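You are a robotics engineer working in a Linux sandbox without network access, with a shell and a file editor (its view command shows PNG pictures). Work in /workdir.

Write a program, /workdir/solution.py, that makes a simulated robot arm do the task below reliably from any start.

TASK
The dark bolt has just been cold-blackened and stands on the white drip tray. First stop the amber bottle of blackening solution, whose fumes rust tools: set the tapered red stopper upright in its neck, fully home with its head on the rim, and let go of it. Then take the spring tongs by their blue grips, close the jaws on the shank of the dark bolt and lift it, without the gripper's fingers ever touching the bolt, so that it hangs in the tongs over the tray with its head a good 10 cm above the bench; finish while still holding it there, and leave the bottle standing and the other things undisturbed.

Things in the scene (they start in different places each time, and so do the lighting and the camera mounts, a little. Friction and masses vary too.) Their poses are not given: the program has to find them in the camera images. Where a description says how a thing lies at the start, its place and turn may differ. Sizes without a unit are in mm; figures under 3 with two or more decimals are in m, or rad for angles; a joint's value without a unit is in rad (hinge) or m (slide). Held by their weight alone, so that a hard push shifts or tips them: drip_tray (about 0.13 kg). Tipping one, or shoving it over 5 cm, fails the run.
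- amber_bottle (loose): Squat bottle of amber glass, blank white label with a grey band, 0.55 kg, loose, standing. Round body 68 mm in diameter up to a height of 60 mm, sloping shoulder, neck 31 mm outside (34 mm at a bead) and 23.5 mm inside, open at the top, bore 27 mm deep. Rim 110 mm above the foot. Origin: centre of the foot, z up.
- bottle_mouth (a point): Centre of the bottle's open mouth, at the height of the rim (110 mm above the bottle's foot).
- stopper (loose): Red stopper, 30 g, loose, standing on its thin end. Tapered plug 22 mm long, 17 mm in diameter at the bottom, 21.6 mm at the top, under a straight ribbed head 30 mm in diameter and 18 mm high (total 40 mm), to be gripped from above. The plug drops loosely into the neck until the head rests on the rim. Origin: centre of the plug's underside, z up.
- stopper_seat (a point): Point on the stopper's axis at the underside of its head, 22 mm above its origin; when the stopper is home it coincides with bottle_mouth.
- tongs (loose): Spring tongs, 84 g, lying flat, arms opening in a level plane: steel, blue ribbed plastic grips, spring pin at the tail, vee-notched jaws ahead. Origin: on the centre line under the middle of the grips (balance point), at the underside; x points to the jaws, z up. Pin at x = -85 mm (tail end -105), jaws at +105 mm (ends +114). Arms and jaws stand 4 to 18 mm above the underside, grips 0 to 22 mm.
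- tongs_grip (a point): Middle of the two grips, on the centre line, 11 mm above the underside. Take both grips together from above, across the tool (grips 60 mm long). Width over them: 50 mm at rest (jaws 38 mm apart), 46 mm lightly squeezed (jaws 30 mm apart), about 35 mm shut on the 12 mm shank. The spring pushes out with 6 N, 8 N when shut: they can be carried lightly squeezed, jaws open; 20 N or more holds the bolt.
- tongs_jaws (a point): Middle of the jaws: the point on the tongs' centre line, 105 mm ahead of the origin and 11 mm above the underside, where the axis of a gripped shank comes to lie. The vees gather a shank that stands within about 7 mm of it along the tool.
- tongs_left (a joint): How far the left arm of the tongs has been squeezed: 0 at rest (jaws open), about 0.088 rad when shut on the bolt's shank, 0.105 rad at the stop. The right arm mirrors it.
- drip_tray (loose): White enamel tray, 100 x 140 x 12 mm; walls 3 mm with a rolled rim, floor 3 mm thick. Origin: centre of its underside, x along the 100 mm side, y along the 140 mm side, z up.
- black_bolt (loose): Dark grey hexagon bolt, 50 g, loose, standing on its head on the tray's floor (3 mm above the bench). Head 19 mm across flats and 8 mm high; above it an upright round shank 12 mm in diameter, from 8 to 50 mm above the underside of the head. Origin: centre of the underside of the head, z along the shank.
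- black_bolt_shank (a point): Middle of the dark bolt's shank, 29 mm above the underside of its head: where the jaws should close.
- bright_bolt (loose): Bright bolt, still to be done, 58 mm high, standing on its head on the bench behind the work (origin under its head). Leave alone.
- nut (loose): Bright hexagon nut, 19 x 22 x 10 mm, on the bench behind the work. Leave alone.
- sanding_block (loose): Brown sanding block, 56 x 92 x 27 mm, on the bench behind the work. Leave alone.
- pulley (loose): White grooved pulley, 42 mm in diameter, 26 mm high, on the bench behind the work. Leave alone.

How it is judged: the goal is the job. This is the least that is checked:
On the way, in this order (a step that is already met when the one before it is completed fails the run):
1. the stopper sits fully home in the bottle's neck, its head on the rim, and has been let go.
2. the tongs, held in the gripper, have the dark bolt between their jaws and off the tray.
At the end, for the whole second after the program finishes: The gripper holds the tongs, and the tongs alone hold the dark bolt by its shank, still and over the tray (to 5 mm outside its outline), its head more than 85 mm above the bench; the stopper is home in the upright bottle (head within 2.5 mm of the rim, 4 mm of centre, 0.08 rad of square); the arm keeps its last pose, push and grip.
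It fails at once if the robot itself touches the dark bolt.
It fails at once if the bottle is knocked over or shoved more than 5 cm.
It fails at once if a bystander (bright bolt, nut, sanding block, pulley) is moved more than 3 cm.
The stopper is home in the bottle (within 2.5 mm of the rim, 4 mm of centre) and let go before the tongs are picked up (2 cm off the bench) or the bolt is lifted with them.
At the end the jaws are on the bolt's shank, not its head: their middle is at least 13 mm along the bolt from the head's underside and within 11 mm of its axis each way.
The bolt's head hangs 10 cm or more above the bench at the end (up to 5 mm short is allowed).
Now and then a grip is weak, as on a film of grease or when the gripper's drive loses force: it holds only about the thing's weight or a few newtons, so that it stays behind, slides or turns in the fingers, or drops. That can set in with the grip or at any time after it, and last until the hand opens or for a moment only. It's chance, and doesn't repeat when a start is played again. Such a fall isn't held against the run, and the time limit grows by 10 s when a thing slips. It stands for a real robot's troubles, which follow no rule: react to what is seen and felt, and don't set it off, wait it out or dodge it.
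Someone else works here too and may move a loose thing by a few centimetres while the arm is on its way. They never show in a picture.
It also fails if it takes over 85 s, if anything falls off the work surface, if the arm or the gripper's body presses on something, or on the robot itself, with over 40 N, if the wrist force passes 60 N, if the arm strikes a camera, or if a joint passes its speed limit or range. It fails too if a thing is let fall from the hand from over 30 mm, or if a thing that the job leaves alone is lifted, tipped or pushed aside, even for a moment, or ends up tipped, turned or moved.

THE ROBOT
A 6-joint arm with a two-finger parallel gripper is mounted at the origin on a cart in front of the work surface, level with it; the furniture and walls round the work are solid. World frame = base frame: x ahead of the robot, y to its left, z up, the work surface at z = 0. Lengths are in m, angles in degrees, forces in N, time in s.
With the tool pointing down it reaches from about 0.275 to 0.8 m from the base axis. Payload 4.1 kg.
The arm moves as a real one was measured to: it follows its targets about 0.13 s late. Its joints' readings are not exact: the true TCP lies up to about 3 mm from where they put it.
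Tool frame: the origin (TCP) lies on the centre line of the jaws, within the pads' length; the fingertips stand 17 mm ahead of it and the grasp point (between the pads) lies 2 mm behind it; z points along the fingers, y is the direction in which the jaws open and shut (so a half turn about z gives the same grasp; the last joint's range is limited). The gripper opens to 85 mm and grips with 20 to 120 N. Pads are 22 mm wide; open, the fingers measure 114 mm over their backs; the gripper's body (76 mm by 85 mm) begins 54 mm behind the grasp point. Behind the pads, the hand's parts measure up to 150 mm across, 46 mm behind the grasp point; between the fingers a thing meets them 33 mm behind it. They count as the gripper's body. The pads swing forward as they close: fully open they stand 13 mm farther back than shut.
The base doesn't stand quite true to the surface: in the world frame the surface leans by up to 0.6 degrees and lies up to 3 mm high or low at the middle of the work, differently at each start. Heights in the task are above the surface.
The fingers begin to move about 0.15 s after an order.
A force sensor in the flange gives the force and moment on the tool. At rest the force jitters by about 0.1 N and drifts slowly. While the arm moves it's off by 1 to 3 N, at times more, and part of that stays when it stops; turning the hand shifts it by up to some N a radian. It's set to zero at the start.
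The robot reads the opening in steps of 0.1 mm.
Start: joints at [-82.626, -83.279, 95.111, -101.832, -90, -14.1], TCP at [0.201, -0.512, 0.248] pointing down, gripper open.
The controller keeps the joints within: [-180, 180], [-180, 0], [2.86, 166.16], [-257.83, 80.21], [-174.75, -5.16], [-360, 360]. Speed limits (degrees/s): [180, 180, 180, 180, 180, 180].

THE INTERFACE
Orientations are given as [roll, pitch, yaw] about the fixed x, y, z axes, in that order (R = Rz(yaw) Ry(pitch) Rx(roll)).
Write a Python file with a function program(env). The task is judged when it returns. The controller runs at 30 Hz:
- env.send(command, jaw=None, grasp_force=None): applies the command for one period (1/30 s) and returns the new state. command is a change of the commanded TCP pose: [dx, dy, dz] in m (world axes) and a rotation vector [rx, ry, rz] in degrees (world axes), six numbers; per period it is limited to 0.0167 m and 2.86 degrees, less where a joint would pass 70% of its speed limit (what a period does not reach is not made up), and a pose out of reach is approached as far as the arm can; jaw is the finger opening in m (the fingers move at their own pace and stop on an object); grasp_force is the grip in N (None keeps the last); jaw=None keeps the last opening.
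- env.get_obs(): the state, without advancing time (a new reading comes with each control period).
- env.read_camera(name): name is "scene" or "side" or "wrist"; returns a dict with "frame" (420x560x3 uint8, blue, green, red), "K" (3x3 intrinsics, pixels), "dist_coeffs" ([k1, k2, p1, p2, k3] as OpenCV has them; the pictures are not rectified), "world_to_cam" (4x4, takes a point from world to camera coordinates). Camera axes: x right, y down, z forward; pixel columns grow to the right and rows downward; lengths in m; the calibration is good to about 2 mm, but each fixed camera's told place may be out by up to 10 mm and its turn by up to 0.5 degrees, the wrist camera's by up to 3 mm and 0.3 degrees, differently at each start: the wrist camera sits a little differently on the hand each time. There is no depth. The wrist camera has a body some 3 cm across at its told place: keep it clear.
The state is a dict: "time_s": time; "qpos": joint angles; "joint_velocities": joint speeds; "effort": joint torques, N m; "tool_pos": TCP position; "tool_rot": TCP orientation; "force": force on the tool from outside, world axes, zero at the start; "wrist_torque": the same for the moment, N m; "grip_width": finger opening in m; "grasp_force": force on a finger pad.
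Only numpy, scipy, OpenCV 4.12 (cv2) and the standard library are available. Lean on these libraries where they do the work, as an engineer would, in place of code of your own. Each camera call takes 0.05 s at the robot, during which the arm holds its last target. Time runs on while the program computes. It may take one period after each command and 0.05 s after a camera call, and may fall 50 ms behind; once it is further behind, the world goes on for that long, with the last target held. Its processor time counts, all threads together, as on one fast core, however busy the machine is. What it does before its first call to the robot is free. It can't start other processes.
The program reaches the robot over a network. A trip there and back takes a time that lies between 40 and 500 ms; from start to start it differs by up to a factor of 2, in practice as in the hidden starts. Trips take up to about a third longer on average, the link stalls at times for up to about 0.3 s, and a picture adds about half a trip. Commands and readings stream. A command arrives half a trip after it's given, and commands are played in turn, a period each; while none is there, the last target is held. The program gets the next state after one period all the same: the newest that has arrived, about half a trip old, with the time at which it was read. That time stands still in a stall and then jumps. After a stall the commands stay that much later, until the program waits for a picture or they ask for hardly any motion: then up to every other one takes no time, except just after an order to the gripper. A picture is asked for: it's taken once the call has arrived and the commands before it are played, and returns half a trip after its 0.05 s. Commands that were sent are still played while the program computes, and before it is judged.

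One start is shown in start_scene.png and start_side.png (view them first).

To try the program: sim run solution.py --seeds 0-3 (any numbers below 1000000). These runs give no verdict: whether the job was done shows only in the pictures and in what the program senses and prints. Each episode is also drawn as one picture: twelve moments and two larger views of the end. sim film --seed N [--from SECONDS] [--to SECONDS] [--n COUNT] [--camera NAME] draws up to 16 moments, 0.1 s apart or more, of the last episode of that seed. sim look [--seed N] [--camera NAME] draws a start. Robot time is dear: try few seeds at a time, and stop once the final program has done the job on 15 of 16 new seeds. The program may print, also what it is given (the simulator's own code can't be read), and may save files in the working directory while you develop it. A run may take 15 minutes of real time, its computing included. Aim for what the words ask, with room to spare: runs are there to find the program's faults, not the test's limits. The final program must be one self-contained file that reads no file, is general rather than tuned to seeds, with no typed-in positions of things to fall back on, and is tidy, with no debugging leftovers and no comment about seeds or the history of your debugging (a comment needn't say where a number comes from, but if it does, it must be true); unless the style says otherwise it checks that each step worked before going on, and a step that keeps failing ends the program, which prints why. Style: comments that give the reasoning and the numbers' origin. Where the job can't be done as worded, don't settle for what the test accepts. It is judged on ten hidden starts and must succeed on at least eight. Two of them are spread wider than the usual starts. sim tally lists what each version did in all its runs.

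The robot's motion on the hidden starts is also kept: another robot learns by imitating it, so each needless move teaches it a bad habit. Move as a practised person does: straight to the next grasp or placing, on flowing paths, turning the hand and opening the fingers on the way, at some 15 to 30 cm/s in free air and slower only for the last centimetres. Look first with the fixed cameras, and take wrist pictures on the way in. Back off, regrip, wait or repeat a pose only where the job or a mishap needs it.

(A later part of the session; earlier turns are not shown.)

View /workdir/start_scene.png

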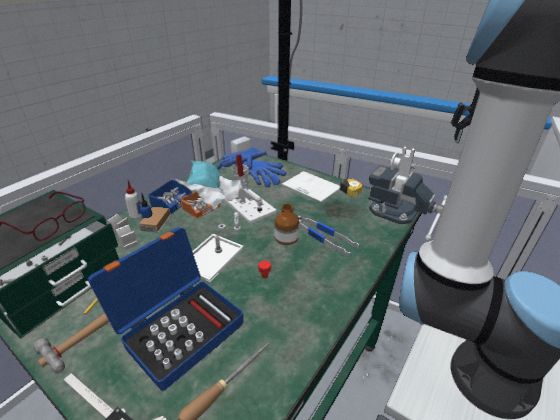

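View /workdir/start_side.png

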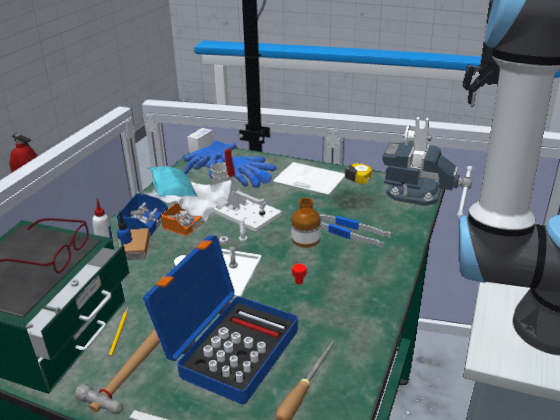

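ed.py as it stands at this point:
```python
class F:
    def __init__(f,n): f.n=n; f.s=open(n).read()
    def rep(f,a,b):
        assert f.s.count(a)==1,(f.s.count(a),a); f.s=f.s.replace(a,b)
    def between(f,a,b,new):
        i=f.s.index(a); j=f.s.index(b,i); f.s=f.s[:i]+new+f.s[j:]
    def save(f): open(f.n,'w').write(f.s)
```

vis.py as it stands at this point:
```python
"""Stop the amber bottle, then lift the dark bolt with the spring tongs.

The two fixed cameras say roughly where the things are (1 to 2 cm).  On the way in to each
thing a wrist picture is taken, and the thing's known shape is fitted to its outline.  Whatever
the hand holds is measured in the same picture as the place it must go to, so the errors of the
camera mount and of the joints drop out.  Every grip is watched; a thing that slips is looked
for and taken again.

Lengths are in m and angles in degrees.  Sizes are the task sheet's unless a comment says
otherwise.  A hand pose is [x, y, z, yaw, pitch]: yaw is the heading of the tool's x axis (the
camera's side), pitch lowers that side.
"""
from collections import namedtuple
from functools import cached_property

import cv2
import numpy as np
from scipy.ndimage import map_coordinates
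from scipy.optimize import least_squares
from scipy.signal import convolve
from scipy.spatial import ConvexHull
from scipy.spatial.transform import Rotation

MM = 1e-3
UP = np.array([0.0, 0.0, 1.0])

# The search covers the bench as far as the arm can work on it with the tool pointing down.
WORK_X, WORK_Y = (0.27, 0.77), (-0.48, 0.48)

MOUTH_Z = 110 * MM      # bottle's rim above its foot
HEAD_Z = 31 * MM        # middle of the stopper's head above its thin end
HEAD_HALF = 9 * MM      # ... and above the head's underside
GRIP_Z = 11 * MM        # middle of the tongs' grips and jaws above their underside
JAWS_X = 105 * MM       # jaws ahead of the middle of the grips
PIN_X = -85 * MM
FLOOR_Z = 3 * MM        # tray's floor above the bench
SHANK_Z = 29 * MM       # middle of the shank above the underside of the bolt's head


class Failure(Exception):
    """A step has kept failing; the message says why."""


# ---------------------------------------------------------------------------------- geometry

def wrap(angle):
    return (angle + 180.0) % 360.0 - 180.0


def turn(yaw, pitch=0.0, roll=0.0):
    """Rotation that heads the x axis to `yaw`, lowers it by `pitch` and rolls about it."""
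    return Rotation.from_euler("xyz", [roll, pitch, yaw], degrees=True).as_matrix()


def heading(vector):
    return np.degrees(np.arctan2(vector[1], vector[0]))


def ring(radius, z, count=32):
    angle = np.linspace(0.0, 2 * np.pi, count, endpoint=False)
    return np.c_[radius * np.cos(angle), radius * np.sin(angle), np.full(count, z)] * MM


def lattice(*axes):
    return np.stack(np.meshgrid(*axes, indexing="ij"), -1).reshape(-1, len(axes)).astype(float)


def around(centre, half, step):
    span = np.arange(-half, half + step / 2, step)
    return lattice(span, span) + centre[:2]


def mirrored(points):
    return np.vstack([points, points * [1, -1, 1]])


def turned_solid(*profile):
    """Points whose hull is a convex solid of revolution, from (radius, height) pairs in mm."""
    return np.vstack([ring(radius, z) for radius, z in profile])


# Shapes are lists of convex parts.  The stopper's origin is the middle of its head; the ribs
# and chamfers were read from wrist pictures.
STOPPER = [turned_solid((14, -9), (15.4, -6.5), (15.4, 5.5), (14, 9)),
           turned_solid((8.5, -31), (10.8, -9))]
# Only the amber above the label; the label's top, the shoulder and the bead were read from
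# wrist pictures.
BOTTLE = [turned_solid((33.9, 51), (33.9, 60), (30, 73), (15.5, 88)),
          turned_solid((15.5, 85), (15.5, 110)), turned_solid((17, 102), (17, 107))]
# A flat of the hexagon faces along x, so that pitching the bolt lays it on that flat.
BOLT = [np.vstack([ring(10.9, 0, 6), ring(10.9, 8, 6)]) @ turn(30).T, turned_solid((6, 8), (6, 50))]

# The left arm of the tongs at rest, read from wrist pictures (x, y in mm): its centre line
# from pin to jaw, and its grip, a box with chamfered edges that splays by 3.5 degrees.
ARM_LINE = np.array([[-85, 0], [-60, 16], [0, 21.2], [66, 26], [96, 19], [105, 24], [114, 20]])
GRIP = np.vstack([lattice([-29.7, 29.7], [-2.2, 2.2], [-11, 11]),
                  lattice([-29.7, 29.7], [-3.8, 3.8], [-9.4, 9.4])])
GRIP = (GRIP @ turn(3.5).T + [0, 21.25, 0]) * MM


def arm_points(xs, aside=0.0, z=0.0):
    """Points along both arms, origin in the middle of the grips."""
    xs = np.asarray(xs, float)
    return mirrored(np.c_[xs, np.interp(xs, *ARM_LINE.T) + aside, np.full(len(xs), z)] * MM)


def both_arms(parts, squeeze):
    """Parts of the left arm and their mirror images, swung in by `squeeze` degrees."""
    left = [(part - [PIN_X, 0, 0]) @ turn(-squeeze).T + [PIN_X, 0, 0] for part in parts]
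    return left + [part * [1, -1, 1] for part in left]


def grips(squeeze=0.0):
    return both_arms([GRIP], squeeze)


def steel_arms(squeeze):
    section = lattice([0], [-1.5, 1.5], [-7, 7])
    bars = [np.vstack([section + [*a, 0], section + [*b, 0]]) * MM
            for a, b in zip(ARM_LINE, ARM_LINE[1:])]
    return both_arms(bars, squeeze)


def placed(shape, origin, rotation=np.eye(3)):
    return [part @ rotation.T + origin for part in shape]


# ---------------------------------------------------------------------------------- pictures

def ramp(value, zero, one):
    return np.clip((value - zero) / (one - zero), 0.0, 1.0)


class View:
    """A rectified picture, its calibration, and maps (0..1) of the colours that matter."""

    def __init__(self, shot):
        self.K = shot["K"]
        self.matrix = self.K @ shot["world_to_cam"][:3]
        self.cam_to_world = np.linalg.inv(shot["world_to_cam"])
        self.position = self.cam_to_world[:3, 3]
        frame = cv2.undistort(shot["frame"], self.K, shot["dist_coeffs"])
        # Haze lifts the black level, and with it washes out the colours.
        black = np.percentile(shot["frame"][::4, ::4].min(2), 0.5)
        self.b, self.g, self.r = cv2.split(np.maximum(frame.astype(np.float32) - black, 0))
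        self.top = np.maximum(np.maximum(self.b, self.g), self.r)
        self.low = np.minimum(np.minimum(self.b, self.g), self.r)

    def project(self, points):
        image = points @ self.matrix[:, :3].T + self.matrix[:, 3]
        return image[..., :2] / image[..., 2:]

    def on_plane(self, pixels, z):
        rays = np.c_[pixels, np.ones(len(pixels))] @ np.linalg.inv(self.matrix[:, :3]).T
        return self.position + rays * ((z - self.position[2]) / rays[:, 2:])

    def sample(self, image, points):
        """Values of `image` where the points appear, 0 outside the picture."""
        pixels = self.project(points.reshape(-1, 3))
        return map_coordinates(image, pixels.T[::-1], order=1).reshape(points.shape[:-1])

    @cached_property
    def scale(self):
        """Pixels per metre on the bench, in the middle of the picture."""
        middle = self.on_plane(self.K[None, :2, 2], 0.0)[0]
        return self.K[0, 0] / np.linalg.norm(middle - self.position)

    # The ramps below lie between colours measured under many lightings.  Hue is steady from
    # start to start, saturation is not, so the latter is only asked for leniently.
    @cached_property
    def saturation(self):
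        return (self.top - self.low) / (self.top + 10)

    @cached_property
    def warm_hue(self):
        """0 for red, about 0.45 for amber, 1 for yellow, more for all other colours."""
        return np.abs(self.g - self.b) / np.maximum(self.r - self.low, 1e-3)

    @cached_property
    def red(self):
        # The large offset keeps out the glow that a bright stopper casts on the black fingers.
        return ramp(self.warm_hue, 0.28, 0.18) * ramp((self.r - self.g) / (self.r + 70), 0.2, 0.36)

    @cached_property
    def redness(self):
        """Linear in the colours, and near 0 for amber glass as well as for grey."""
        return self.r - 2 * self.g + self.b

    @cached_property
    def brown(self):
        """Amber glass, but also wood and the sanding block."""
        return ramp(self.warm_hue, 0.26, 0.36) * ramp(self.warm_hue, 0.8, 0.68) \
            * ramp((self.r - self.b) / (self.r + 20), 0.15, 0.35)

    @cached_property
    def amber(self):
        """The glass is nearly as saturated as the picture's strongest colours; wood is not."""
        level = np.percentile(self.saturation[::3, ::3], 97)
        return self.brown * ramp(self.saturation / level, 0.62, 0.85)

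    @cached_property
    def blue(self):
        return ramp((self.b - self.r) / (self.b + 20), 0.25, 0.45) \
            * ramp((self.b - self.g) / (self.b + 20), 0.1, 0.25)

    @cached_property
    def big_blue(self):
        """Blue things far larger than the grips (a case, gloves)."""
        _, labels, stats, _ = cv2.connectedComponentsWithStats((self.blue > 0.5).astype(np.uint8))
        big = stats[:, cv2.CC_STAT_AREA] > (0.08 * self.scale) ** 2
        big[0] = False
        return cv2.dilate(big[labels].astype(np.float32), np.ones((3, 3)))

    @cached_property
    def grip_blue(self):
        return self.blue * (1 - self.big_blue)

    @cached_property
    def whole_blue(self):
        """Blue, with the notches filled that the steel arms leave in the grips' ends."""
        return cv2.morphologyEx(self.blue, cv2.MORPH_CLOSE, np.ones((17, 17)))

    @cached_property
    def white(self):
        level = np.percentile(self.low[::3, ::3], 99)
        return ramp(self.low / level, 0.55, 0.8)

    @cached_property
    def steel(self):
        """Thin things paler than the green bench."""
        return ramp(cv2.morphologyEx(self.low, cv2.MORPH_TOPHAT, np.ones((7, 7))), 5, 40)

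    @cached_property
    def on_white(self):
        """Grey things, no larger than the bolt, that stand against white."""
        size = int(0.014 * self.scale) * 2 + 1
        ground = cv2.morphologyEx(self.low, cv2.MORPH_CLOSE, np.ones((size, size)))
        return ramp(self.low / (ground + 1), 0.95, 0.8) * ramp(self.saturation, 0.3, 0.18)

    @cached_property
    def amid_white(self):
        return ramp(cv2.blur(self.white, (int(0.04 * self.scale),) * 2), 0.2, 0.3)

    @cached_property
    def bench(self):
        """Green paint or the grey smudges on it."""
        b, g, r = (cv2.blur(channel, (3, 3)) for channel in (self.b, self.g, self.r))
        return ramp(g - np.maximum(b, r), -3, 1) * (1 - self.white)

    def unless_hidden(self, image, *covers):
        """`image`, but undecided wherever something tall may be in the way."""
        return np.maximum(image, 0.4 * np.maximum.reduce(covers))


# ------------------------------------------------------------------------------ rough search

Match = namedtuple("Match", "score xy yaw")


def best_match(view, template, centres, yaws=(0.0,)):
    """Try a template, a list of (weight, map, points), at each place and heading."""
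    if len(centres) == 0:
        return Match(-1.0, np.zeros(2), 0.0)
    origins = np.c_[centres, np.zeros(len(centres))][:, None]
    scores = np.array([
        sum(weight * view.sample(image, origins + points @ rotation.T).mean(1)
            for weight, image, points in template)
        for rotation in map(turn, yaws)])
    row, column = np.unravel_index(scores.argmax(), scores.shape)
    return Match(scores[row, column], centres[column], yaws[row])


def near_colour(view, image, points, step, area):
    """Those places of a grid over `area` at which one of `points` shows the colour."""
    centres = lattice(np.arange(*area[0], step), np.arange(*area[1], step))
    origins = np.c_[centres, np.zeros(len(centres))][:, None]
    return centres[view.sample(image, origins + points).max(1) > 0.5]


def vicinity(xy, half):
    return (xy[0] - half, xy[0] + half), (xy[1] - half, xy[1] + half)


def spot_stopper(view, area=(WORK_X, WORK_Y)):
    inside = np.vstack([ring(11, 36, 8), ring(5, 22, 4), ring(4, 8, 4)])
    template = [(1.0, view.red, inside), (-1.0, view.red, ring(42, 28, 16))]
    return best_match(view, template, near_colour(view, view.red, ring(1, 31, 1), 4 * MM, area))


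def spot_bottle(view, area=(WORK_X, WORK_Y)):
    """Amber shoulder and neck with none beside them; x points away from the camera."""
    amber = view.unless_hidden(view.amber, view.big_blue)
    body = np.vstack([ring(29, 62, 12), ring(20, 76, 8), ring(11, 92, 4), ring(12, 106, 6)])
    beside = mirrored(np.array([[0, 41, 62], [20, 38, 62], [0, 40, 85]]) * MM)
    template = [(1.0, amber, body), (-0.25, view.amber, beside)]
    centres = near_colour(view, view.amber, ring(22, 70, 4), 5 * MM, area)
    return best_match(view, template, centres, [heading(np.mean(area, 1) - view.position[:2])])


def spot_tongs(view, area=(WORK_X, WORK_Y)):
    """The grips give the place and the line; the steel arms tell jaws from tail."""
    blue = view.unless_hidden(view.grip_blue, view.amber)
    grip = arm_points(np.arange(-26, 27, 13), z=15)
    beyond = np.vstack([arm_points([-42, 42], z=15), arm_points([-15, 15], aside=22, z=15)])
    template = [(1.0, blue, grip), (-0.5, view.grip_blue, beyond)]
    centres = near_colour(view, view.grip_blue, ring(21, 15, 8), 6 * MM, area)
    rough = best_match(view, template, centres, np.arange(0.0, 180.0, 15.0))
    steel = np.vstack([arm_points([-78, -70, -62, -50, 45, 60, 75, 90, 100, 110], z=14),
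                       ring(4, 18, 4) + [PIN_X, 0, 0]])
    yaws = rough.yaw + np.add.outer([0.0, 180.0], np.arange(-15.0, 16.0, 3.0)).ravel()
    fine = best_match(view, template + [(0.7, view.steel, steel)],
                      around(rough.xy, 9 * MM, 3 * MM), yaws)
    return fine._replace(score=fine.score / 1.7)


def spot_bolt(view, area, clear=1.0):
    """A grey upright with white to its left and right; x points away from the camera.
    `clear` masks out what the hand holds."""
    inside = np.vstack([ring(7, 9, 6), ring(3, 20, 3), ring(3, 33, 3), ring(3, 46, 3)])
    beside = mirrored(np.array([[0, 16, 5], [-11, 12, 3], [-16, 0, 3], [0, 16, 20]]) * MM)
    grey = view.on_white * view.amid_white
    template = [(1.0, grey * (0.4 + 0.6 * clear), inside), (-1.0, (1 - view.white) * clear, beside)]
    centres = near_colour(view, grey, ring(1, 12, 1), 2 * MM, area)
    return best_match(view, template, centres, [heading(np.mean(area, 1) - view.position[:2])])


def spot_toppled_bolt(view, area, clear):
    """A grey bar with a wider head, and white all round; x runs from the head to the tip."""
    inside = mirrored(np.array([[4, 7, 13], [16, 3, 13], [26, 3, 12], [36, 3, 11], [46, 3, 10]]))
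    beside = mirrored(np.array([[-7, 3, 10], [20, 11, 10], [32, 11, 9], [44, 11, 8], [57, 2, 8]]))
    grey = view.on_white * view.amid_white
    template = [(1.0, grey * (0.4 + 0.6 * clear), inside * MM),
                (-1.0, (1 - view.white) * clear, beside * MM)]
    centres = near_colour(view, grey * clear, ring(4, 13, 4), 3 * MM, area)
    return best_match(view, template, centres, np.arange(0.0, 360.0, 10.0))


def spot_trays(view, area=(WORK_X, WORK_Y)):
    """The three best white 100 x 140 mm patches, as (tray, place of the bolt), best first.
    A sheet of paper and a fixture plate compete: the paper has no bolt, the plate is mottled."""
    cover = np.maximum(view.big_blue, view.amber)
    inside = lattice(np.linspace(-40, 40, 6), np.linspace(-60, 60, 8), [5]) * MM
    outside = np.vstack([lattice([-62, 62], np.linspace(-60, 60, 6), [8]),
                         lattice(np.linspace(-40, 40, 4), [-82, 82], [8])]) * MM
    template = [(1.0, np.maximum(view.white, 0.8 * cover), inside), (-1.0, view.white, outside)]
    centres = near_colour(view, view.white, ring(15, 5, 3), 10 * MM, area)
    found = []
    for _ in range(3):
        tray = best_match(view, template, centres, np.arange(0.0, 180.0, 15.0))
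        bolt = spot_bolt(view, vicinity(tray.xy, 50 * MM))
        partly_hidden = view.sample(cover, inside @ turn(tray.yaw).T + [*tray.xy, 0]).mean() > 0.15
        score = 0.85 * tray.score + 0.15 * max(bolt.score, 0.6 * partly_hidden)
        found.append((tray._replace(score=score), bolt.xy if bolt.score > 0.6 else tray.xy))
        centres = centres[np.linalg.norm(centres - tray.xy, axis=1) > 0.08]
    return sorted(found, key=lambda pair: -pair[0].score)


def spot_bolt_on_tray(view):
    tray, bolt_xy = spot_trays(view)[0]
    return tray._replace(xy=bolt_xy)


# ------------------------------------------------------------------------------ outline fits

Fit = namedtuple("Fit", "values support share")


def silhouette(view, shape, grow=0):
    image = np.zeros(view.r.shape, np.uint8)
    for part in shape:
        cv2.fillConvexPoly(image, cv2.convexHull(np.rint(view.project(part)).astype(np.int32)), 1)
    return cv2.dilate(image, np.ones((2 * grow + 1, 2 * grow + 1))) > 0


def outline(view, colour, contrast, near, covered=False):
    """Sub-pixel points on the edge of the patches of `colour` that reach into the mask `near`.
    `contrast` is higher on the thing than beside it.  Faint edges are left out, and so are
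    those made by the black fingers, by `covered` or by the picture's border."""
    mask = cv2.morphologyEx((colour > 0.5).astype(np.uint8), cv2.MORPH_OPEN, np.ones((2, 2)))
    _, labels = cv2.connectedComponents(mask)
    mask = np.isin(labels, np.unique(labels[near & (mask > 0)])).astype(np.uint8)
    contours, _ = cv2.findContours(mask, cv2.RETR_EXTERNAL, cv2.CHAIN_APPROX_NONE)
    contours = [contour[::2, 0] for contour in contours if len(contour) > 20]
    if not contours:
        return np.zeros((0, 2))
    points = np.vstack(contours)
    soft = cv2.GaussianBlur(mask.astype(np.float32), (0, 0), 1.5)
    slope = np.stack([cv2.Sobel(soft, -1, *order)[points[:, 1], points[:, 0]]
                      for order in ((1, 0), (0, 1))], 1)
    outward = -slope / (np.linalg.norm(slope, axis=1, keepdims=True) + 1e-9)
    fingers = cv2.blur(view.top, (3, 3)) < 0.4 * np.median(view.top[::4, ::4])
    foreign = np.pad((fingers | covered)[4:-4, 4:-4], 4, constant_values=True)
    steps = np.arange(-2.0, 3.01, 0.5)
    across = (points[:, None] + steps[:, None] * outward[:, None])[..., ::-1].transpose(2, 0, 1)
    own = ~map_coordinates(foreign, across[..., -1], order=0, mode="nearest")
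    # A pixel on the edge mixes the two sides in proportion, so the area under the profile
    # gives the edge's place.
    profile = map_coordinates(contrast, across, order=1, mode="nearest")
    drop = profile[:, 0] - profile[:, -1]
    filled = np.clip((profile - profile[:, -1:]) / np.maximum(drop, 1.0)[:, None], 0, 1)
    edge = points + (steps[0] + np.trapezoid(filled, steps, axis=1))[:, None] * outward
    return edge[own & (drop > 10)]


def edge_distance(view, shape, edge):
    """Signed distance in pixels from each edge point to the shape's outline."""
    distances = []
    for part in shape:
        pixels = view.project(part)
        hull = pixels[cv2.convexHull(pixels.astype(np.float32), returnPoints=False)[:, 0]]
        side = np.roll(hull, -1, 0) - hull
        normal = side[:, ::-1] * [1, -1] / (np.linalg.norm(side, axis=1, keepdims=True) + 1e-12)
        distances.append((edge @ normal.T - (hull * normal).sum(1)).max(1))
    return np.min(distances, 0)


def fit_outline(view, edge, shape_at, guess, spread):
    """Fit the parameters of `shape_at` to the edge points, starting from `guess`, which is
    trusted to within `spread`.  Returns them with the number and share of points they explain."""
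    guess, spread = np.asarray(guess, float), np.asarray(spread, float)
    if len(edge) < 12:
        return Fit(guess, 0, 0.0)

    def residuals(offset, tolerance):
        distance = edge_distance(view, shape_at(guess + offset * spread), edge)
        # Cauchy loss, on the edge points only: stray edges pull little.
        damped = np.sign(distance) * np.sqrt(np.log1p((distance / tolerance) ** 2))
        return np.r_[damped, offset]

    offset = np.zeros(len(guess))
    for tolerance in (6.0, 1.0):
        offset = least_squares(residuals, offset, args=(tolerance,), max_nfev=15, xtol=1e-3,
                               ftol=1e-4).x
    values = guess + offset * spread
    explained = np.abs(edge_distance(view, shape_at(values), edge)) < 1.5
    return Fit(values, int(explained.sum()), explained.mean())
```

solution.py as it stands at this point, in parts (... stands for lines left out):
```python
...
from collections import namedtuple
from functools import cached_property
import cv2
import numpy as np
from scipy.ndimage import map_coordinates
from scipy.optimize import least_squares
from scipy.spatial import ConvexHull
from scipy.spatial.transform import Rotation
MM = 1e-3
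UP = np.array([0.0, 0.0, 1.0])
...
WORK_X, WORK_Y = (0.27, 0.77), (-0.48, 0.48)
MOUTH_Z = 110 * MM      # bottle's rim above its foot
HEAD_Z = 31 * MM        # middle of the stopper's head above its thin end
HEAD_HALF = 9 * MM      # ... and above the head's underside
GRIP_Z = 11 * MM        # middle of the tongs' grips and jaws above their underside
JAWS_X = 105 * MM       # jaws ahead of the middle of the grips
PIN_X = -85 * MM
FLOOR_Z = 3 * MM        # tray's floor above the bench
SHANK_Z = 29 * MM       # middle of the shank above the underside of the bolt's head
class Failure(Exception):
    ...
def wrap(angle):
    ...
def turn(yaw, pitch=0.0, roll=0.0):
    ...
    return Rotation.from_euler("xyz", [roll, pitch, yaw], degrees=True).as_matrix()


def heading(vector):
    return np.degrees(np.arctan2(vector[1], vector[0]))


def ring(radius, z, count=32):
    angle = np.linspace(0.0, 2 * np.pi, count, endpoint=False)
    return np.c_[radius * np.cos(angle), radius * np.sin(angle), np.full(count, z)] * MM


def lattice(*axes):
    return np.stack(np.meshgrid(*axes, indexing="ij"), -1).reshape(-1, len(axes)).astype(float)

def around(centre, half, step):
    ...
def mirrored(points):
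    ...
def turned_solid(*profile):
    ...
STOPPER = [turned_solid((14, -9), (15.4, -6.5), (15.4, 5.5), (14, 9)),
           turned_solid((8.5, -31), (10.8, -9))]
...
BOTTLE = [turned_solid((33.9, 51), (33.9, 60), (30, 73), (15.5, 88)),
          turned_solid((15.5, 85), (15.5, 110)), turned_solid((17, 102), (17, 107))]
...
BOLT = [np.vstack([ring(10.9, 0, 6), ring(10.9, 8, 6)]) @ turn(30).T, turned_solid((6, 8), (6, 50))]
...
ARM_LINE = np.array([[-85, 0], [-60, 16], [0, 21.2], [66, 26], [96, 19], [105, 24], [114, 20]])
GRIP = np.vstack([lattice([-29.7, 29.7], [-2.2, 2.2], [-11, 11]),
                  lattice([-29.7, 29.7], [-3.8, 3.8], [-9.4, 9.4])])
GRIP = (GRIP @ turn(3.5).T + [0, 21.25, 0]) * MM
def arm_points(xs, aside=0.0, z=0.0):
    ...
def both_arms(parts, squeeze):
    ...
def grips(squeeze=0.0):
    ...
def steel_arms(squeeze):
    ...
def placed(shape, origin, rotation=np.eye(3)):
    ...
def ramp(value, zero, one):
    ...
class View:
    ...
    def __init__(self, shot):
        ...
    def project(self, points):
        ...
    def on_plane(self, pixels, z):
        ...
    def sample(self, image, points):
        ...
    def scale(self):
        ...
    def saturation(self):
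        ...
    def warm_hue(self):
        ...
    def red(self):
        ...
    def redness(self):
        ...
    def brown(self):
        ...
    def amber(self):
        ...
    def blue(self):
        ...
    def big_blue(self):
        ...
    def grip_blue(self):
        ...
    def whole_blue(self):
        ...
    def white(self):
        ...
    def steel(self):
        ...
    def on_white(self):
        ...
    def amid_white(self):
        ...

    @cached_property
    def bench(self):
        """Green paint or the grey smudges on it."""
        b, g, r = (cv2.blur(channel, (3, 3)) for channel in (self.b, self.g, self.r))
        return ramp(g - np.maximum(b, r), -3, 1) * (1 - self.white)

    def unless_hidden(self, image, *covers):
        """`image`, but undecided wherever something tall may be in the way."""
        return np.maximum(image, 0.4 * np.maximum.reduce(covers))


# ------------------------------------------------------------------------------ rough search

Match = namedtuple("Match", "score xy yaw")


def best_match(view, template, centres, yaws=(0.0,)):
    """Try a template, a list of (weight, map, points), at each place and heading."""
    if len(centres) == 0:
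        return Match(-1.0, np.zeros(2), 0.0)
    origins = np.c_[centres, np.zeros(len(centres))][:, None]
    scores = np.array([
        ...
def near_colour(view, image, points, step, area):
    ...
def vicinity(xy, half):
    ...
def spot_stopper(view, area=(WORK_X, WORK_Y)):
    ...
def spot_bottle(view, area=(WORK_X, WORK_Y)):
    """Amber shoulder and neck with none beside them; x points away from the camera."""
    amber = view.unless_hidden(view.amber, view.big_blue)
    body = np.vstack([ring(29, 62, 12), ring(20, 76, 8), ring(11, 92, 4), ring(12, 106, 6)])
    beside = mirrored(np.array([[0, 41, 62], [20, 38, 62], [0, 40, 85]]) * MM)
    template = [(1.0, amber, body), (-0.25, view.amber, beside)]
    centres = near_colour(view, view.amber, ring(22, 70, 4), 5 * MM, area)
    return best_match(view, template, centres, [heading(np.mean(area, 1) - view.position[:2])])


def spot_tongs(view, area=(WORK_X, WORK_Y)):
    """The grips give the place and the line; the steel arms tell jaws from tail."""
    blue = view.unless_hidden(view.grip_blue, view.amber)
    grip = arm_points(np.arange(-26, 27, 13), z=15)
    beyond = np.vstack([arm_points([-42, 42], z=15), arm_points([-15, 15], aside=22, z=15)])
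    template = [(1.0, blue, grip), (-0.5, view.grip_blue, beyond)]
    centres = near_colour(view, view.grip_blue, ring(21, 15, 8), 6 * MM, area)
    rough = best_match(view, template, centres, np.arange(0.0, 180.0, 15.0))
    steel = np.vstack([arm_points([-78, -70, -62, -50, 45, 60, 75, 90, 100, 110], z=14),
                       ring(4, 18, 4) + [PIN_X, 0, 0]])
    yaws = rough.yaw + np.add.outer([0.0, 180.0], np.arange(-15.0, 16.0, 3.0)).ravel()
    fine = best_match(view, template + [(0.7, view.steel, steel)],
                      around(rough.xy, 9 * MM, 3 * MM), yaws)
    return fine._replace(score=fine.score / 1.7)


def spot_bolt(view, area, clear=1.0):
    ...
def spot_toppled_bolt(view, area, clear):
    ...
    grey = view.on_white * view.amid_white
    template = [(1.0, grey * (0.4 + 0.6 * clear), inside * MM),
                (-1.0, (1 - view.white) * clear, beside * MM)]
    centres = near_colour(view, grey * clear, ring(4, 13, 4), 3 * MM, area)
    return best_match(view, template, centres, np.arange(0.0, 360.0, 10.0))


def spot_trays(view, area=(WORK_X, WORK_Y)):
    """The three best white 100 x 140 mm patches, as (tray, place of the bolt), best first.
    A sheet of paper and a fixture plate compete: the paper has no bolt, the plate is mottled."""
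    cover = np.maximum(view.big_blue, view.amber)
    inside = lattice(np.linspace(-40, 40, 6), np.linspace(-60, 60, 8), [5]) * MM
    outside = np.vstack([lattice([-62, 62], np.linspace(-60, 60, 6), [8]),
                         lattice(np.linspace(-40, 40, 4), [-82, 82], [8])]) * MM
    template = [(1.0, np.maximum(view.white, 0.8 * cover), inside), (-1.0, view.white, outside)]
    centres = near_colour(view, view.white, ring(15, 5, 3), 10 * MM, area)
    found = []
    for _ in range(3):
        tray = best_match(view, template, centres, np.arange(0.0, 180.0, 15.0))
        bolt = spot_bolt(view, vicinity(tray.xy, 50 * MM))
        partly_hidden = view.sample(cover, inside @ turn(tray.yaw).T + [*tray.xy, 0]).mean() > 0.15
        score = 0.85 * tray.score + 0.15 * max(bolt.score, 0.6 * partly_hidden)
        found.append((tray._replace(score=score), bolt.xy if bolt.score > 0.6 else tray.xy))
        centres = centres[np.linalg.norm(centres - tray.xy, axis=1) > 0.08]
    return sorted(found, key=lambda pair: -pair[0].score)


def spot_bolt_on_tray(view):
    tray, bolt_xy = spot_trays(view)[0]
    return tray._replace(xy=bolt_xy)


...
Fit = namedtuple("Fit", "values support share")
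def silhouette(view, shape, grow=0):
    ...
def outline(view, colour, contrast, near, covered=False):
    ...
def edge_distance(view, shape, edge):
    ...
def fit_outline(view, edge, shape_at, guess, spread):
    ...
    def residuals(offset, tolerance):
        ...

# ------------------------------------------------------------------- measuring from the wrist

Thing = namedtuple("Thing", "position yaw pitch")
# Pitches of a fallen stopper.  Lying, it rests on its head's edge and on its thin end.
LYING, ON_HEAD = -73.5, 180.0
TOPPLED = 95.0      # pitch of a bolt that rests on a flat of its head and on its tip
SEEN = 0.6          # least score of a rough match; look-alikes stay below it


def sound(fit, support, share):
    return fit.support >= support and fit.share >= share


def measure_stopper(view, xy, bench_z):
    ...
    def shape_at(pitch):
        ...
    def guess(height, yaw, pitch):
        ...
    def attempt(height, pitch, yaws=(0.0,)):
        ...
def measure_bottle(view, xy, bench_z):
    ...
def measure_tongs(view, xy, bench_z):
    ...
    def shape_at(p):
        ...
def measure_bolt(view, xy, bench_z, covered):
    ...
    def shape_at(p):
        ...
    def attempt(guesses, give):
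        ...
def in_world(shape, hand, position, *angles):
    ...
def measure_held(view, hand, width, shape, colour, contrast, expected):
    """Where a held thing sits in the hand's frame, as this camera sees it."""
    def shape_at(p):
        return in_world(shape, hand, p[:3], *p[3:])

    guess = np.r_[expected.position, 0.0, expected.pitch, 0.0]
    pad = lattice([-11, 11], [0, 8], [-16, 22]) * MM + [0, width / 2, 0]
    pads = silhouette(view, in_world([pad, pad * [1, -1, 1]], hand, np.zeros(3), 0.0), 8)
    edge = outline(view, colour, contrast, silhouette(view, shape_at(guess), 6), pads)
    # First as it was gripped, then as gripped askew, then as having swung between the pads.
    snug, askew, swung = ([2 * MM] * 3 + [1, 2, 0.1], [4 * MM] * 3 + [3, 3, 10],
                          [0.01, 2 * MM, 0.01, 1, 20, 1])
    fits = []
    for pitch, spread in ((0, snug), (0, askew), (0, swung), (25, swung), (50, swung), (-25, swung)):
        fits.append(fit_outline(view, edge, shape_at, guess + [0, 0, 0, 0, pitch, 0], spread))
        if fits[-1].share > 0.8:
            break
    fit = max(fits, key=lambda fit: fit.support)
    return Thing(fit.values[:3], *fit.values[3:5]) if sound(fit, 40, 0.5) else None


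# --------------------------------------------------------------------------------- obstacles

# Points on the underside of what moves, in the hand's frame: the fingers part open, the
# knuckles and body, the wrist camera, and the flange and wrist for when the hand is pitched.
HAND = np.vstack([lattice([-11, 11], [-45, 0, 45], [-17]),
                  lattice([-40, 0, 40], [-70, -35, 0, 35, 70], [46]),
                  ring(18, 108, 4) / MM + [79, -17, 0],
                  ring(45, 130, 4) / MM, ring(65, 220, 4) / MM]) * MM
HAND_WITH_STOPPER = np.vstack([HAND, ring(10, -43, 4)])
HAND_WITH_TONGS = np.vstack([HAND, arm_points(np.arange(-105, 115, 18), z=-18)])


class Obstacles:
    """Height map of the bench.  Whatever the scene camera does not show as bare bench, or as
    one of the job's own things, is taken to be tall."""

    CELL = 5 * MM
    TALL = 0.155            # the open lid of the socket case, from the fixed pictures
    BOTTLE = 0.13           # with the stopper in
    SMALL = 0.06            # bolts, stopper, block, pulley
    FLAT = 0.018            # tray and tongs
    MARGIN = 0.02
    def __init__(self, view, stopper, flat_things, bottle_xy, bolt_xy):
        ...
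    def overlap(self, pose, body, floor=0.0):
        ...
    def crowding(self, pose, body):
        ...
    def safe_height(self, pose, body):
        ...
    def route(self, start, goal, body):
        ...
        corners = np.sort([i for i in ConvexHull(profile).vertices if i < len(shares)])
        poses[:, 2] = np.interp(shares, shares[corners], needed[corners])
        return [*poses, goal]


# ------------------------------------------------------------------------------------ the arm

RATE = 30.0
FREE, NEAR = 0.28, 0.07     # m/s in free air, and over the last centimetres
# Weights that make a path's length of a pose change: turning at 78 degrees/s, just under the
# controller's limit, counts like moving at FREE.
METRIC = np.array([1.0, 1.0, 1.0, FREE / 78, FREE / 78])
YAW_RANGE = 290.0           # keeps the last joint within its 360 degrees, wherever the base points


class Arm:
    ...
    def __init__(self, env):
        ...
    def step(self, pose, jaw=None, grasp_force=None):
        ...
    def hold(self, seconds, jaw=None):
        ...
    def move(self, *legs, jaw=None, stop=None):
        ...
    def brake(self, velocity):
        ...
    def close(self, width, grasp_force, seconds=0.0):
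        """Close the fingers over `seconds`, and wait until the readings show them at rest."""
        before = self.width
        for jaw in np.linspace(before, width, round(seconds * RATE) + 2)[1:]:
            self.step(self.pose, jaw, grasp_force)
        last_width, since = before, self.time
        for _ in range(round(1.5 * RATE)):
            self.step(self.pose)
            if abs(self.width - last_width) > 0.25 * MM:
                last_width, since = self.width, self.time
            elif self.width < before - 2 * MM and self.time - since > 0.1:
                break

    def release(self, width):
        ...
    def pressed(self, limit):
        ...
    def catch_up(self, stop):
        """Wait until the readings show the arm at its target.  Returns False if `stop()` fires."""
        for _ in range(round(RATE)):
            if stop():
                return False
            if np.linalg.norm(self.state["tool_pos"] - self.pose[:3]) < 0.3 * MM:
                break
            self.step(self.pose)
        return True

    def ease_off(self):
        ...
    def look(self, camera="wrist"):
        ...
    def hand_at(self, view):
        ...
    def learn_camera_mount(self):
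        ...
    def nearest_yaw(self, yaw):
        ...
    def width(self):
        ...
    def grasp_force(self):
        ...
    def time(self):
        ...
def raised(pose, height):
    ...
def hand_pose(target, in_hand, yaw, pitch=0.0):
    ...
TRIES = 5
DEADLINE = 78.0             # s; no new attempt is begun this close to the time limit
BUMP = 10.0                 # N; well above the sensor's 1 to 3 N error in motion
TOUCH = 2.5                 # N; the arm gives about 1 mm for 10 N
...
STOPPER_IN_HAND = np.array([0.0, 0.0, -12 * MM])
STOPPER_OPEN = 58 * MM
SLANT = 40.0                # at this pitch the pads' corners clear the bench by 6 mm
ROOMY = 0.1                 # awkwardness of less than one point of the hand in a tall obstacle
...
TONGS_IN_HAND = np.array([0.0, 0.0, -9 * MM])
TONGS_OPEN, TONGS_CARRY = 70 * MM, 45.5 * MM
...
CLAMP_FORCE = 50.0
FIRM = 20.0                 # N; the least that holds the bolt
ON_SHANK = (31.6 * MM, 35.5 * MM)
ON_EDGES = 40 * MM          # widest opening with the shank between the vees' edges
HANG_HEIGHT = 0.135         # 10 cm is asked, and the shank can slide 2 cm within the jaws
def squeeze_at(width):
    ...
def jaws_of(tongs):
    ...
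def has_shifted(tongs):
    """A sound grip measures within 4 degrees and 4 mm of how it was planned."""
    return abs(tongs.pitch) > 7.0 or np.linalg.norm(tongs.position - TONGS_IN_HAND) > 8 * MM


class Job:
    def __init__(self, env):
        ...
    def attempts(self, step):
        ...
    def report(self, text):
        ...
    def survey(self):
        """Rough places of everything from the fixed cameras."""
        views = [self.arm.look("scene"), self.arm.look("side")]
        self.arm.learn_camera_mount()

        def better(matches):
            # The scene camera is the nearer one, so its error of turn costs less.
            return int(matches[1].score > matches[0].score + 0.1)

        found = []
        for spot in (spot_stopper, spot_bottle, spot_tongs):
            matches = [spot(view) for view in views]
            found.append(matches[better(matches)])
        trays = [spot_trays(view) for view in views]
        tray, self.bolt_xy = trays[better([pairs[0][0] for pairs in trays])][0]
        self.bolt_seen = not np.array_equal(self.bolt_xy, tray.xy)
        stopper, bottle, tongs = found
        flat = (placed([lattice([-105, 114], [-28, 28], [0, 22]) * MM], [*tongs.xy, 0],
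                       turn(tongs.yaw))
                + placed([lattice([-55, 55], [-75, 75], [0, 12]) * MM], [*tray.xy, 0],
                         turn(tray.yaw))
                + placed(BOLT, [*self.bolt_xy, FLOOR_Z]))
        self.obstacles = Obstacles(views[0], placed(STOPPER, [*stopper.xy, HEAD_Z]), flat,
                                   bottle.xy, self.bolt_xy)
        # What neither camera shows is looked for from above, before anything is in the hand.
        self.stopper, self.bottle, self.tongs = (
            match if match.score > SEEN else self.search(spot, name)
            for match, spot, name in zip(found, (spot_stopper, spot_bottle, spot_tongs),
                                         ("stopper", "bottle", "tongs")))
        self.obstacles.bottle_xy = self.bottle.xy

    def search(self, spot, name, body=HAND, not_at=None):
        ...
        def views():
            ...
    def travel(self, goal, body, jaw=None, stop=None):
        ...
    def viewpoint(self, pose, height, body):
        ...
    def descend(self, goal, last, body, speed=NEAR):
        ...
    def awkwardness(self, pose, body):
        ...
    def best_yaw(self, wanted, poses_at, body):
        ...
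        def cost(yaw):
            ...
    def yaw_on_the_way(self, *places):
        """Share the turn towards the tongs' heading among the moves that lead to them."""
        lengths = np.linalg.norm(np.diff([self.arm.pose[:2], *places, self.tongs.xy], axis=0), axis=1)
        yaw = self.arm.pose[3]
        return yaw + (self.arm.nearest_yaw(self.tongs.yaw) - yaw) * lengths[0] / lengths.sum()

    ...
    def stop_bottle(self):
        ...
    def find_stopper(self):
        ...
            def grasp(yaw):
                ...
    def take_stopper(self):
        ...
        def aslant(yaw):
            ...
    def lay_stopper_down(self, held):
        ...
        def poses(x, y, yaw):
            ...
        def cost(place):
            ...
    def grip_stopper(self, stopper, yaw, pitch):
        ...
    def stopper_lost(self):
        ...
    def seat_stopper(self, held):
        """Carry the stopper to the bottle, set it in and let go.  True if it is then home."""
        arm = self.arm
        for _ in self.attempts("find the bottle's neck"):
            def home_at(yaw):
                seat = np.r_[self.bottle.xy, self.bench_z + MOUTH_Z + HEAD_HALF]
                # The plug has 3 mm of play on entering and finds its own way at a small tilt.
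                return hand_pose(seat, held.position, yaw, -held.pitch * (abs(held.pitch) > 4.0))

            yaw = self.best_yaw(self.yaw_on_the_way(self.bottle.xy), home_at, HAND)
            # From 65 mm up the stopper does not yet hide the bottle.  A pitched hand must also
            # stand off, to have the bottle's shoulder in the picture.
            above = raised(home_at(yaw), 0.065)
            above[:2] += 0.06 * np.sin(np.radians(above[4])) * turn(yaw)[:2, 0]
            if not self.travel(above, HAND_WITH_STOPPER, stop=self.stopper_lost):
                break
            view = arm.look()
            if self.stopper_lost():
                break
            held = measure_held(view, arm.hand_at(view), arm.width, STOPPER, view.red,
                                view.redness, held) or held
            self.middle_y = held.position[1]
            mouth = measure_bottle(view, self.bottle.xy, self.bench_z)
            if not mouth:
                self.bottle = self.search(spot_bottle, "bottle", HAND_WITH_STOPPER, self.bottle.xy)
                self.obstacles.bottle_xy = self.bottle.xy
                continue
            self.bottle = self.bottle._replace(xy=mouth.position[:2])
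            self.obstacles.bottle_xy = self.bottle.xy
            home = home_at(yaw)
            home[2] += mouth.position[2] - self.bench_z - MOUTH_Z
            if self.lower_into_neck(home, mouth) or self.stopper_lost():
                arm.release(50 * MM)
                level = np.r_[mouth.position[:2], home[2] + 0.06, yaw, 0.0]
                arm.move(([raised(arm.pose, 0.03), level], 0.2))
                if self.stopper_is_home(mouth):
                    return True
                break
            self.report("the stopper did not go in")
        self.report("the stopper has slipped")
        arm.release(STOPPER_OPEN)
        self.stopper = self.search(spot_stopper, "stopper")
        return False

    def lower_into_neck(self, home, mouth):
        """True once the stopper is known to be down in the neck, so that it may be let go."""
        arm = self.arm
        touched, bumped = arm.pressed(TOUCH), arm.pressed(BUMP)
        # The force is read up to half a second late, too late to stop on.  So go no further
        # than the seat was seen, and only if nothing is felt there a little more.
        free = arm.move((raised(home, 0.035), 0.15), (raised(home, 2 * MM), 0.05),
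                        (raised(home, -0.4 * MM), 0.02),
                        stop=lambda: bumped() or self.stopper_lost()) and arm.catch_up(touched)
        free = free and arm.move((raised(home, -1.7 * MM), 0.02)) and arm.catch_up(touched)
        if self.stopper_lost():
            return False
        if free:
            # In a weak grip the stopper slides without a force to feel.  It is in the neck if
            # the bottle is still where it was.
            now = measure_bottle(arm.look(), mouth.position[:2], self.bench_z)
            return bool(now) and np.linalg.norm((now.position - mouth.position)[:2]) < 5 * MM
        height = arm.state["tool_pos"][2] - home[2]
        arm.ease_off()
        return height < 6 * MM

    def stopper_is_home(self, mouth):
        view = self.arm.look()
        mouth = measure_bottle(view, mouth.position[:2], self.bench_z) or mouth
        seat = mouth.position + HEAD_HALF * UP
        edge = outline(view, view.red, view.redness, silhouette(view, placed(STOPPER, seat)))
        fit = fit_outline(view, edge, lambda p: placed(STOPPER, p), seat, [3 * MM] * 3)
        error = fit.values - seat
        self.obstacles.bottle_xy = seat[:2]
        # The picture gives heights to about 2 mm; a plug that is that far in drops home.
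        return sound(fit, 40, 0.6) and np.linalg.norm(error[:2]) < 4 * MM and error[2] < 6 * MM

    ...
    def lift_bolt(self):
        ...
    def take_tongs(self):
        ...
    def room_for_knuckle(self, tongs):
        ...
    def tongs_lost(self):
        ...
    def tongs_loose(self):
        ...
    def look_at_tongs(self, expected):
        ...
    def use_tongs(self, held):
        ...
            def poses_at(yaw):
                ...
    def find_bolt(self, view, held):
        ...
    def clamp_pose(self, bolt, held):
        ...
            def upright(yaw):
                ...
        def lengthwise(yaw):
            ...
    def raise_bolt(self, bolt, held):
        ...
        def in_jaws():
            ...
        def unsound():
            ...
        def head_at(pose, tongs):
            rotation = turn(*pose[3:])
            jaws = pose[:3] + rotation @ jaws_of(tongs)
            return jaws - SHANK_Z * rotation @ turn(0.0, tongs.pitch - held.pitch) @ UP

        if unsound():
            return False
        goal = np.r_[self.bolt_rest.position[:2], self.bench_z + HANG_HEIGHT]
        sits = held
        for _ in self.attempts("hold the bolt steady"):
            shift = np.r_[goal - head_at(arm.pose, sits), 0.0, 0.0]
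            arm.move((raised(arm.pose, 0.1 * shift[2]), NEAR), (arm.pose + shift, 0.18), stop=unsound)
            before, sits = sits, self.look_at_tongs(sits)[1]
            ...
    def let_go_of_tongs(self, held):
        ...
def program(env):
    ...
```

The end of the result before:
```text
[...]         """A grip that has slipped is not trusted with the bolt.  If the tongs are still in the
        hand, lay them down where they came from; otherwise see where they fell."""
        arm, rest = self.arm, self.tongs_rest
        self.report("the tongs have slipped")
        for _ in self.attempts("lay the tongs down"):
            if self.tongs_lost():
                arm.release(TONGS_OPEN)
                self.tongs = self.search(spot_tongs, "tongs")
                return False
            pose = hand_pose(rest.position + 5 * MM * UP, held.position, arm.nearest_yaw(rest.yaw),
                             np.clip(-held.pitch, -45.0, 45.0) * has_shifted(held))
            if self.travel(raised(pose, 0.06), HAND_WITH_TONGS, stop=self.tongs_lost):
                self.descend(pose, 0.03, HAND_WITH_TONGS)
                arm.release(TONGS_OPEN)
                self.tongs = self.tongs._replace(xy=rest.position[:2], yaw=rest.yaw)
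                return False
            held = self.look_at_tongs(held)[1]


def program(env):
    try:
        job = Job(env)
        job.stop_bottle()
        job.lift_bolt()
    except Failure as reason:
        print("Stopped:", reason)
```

```bash
cd /workdir; python3 - <<'E'
from ed import F
f=F('vis.py')
f.rep("from scipy.signal import convolve\n","")
f.rep('''    def unless_hidden(self, image, *covers):
        """`image`, but undecided wherever something tall may be in the way."""
        return np.maximum(image, 0.4 * np.maximum.reduce(covers))
''','')
f.s=f.s.replace("* (1 - self.white)\n\n\n\n#","* (1 - self.white)\n\n\n#")
f.rep("amber = view.unless_hidden(view.amber, view.big_blue)","amber = np.maximum(view.amber, HIDDEN * view.big_blue)")
f.rep("blue = view.unless_hidden(view.grip_blue, view.amber)","blue = np.maximum(view.grip_blue, HIDDEN * view.amber)")
f.rep('Match = namedtuple("Match", "score xy yaw")\n','Match = namedtuple("Match", "score xy yaw")\nHIDDEN = 0.4        # what a point scores where something tall may be in the way\n')
f.rep("def spot_trays(view, area=(WORK_X, WORK_Y)):","def spot_tray(view, area=(WORK_X, WORK_Y)):")
f.rep('''    """The three best white 100 x 140 mm patches, as (tray, place of the bolt), best first.
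    A sheet of paper and a fixture plate compete: the paper has no bolt, the plate is mottled."""''','''    """A white 100 x 140 mm patch, and the place of the bolt on it (its middle, if hidden).
    A sheet of paper and a fixture plate compete: the paper has no bolt, the plate is mottled."""''')
f.rep("return sorted(found, key=lambda pair: -pair[0].score)","return max(found, key=lambda pair: pair[0].score)")
f.rep("spot_trays(view)[0]","spot_tray(view)")
f.rep("def ring(radius, z, count=32):\n",'def ring(radius, z, count=32):\n    """Points on a level circle whose radius and height are given in mm."""\n')
f.save()
f=F('ctl.py')
f.rep('''        trays = [spot_trays(view) for view in views]
        tray, self.bolt_xy = trays[better([pairs[0][0] for pairs in trays])][0]''','''        trays = [spot_tray(view) for view in views]
        tray, self.bolt_xy = trays[better([tray for tray, _ in trays])]''')
f.rep('''    for pitch, spread in ((0, snug), (0, askew), (0, swung), (25, swung), (50, swung), (-25, swung)):''','''    for pitch, spread in [(0, snug), (0, askew)] + [(pitch, swung) for pitch in (0, 25, 50, -25)]:''')
f.rep('''        lengths = np.linalg.norm(np.diff([self.arm.pose[:2], *places, self.tongs.xy], axis=0), axis=1)
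''','''        moves = np.diff([self.arm.pose[:2], *places, self.tongs.xy], axis=0)
        lengths = np.linalg.norm(moves, axis=1)
''')
f.rep("arm.move((raised(arm.pose, 0.1 * shift[2]), NEAR), (arm.pose + shift, 0.18), stop=unsound)","arm.move((raised(arm.pose, 0.1 * shift[2]), NEAR), (arm.pose + shift, 0.18),\n                     stop=unsound)")
f.rep('''        """Close the fingers over `seconds`, and wait until the readings show them at rest."""
        before = self.width
        for jaw in np.linspace(before, width, round(seconds * RATE) + 2)[1:]:
            self.step(self.pose, jaw, grasp_force)
        last_width, since = before, self.time
        for _ in range(round(1.5 * RATE)):
            self.step(self.pose)
            if abs(self.width - last_width) > 0.25 * MM:
                last_width, since = self.width, self.time
            elif self.width < before - 2 * MM and self.time - since > 0.1:
                break
''','''        """Close the fingers over `seconds`, and wait until the readings show them at rest,
        either at `width` or pressing on something."""
        last_width, since = self.width, self.time
        for jaw in np.linspace(self.width, width, round(seconds * RATE) + 2)[1:]:
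            self.step(self.pose, jaw, grasp_force)
        for _ in range(round(PATIENCE * RATE)):
            self.step(self.pose)
            there = self.width < width + 1 * MM or self.grasp_force > 0.6 * grasp_force
            if abs(self.width - last_width) > 0.25 * MM:
                last_width, since = self.width, self.time
            elif there and self.time - since > 0.08:
                break
''')
f.rep("for _ in range(round(RATE)):","for _ in range(round(PATIENCE * RATE)):")
f.rep("RATE = 30.0\n","RATE = 30.0\nPATIENCE = 1.7              # s; the slowest trip, a stall of the link and the motion itself\n")
f.rep('''            if self.stopper_lost():
                break
            held = measure_held''','''            if self.stopper_lost():
                # It has fallen over the bottle, perhaps into it.
                if self.stopper_is_home():
                    return True
                break
            held = measure_held''')
f.rep("if self.stopper_is_home(mouth):","if self.stopper_is_home():")
f.rep('''    def stopper_is_home(self, mouth):
        view = self.arm.look()
        mouth = measure_bottle(view, mouth.position[:2], self.bench_z) or mouth
        seat = mouth.position + HEAD_HALF * UP
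''','''    def stopper_is_home(self):
        view = self.arm.look()
        mouth = measure_bottle(view, self.bottle.xy, self.bench_z)
        rim = mouth.position if mouth else np.r_[self.bottle.xy, self.bench_z + MOUTH_Z]
        seat = rim + HEAD_HALF * UP
''')
f.rep("# the open lid of the socket case, from the fixed pictures","# the open lid of the socket case, estimated from a scene picture")
f.rep('''    """A sound grip measures within 4 degrees and 4 mm of how it was planned."""''','''    """A sound grip measures within about 4 degrees and 4 mm of how it was planned."""''')
f.rep("SEEN = 0.6          # least score of a rough match; look-alikes stay below it","SEEN = 0.6          # least score at which a rough match is believed")
f.save()
E
cat vis.py ctl.py wrap.py > dev.py; cat vis.py ctl.py | grep -v 'DBG(' > solution.py; awk 'length>100{print FILENAME": "FNR}' solution.py; python3 -c "import solution"; sim run solution.py --seeds 1000-1007
```

```text
seed 1000: ran (25.69 s, 0.53 s of it while the program computed)
  peaks (forces smoothed over 0.04 s; joint_speed as a share of its limit): {'wrist_N': 11.01, 'joint_speed': 0.37}; upsets: ['stopper was moved 30 mm at 4.1 s']
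  printed:
     13.6 s  the stopper is home
     24.2 s  the bolt hangs in the tongs over the tray
seed 1001: ran (24.09 s, 0.47 s of it while the program computed)
  peaks (forces smoothed over 0.04 s; joint_speed as a share of its limit): {'wrist_N': 14.09, 'joint_speed': 0.42}; upsets: ['stopper was moved 31 mm at 4.5 s']
  printed:
     12.8 s  the stopper is home
     22.6 s  the bolt hangs in the tongs over the tray
seed 1002: ran (21.48 s, 0.49 s of it while the program computed)
  peaks (forces smoothed over 0.04 s; joint_speed as a share of its limit): {'wrist_N': 9.5, 'joint_speed': 0.26}
  printed:
     11.2 s  the stopper is home
     20.1 s  the bolt hangs in the tongs over the tray
seed 1003: ran (21.72 s, 0.45 s of it while the program computed)
  peaks (forces smoothed over 0.04 s; joint_speed as a share of its limit): {'wrist_N': 10.98, 'joint_speed': 0.4}; upsets: ['stopper was moved 34 mm at 3.6 s']
  printed:
     11.4 s  the stopper is home
     20.3 s  the bolt hangs in the tongs over the tray
seed 1004: ran (22.72 s, 0.26 s of it while the program computed)
  peaks (forces smoothed over 0.04 s; joint_speed as a share of its limit): {'wrist_N': 12.84, 'joint_speed': 0.36}; upsets: ['stopper was moved 32 mm at 3.5 s']
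  printed:
     12.0 s  the stopper is home
     21.3 s  the bolt hangs in the tongs over the tray
seed 1005: ran (22.76 s, 0.52 s of it while the program computed)
  peaks (forces smoothed over 0.04 s; joint_speed as a share of its limit): {'wrist_N': 11.71, 'joint_speed': 0.41}
  printed:
     11.7 s  the stopper is home
     21.3 s  the bolt hangs in the tongs over the tray
seed 1006: ran (24.77 s, 0.38 s of it while the program computed)
  peaks (forces smoothed over 0.04 s; joint_speed as a share of its limit): {'wrist_N': 9.6, 'joint_speed': 0.41}; upsets: ['stopper was moved 27 mm at 4.0 s']
  printed:
     12.6 s  the stopper is home
     23.3 s  the bolt hangs in the tongs over the tray
seed 1007: ran (25.18 s, 0.42 s of it while the program computed)
  peaks (forces smoothed over 0.04 s; joint_speed as a share of its limit): {'wrist_N': 12.31, 'joint_speed': 0.46}; upsets: ['stopper was moved 19 mm at 4.1 s']
  printed:
     13.3 s  the stopper is home
     23.7 s  the bolt hangs in the tongs over the tray
seed 1000 drawn, picture: /workdir/pics/film_33_1000.png
seed 1001 drawn, picture: /workdir/pics/film_33_1001.png
seed 1002 drawn, picture: /workdir/pics/film_33_1002.png
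seed 1003 drawn, picture: /workdir/pics/film_33_1003.png
seed 1004 drawn, picture: /workdir/pics/film_33_1004.png
seed 1005 drawn, picture: /workdir/pics/film_33_1005.png
seed 1006 drawn, picture: /workdir/pics/film_33_1006.png
seed 1007 drawn, picture: /workdir/pics/film_33_1007.png
8 run
```

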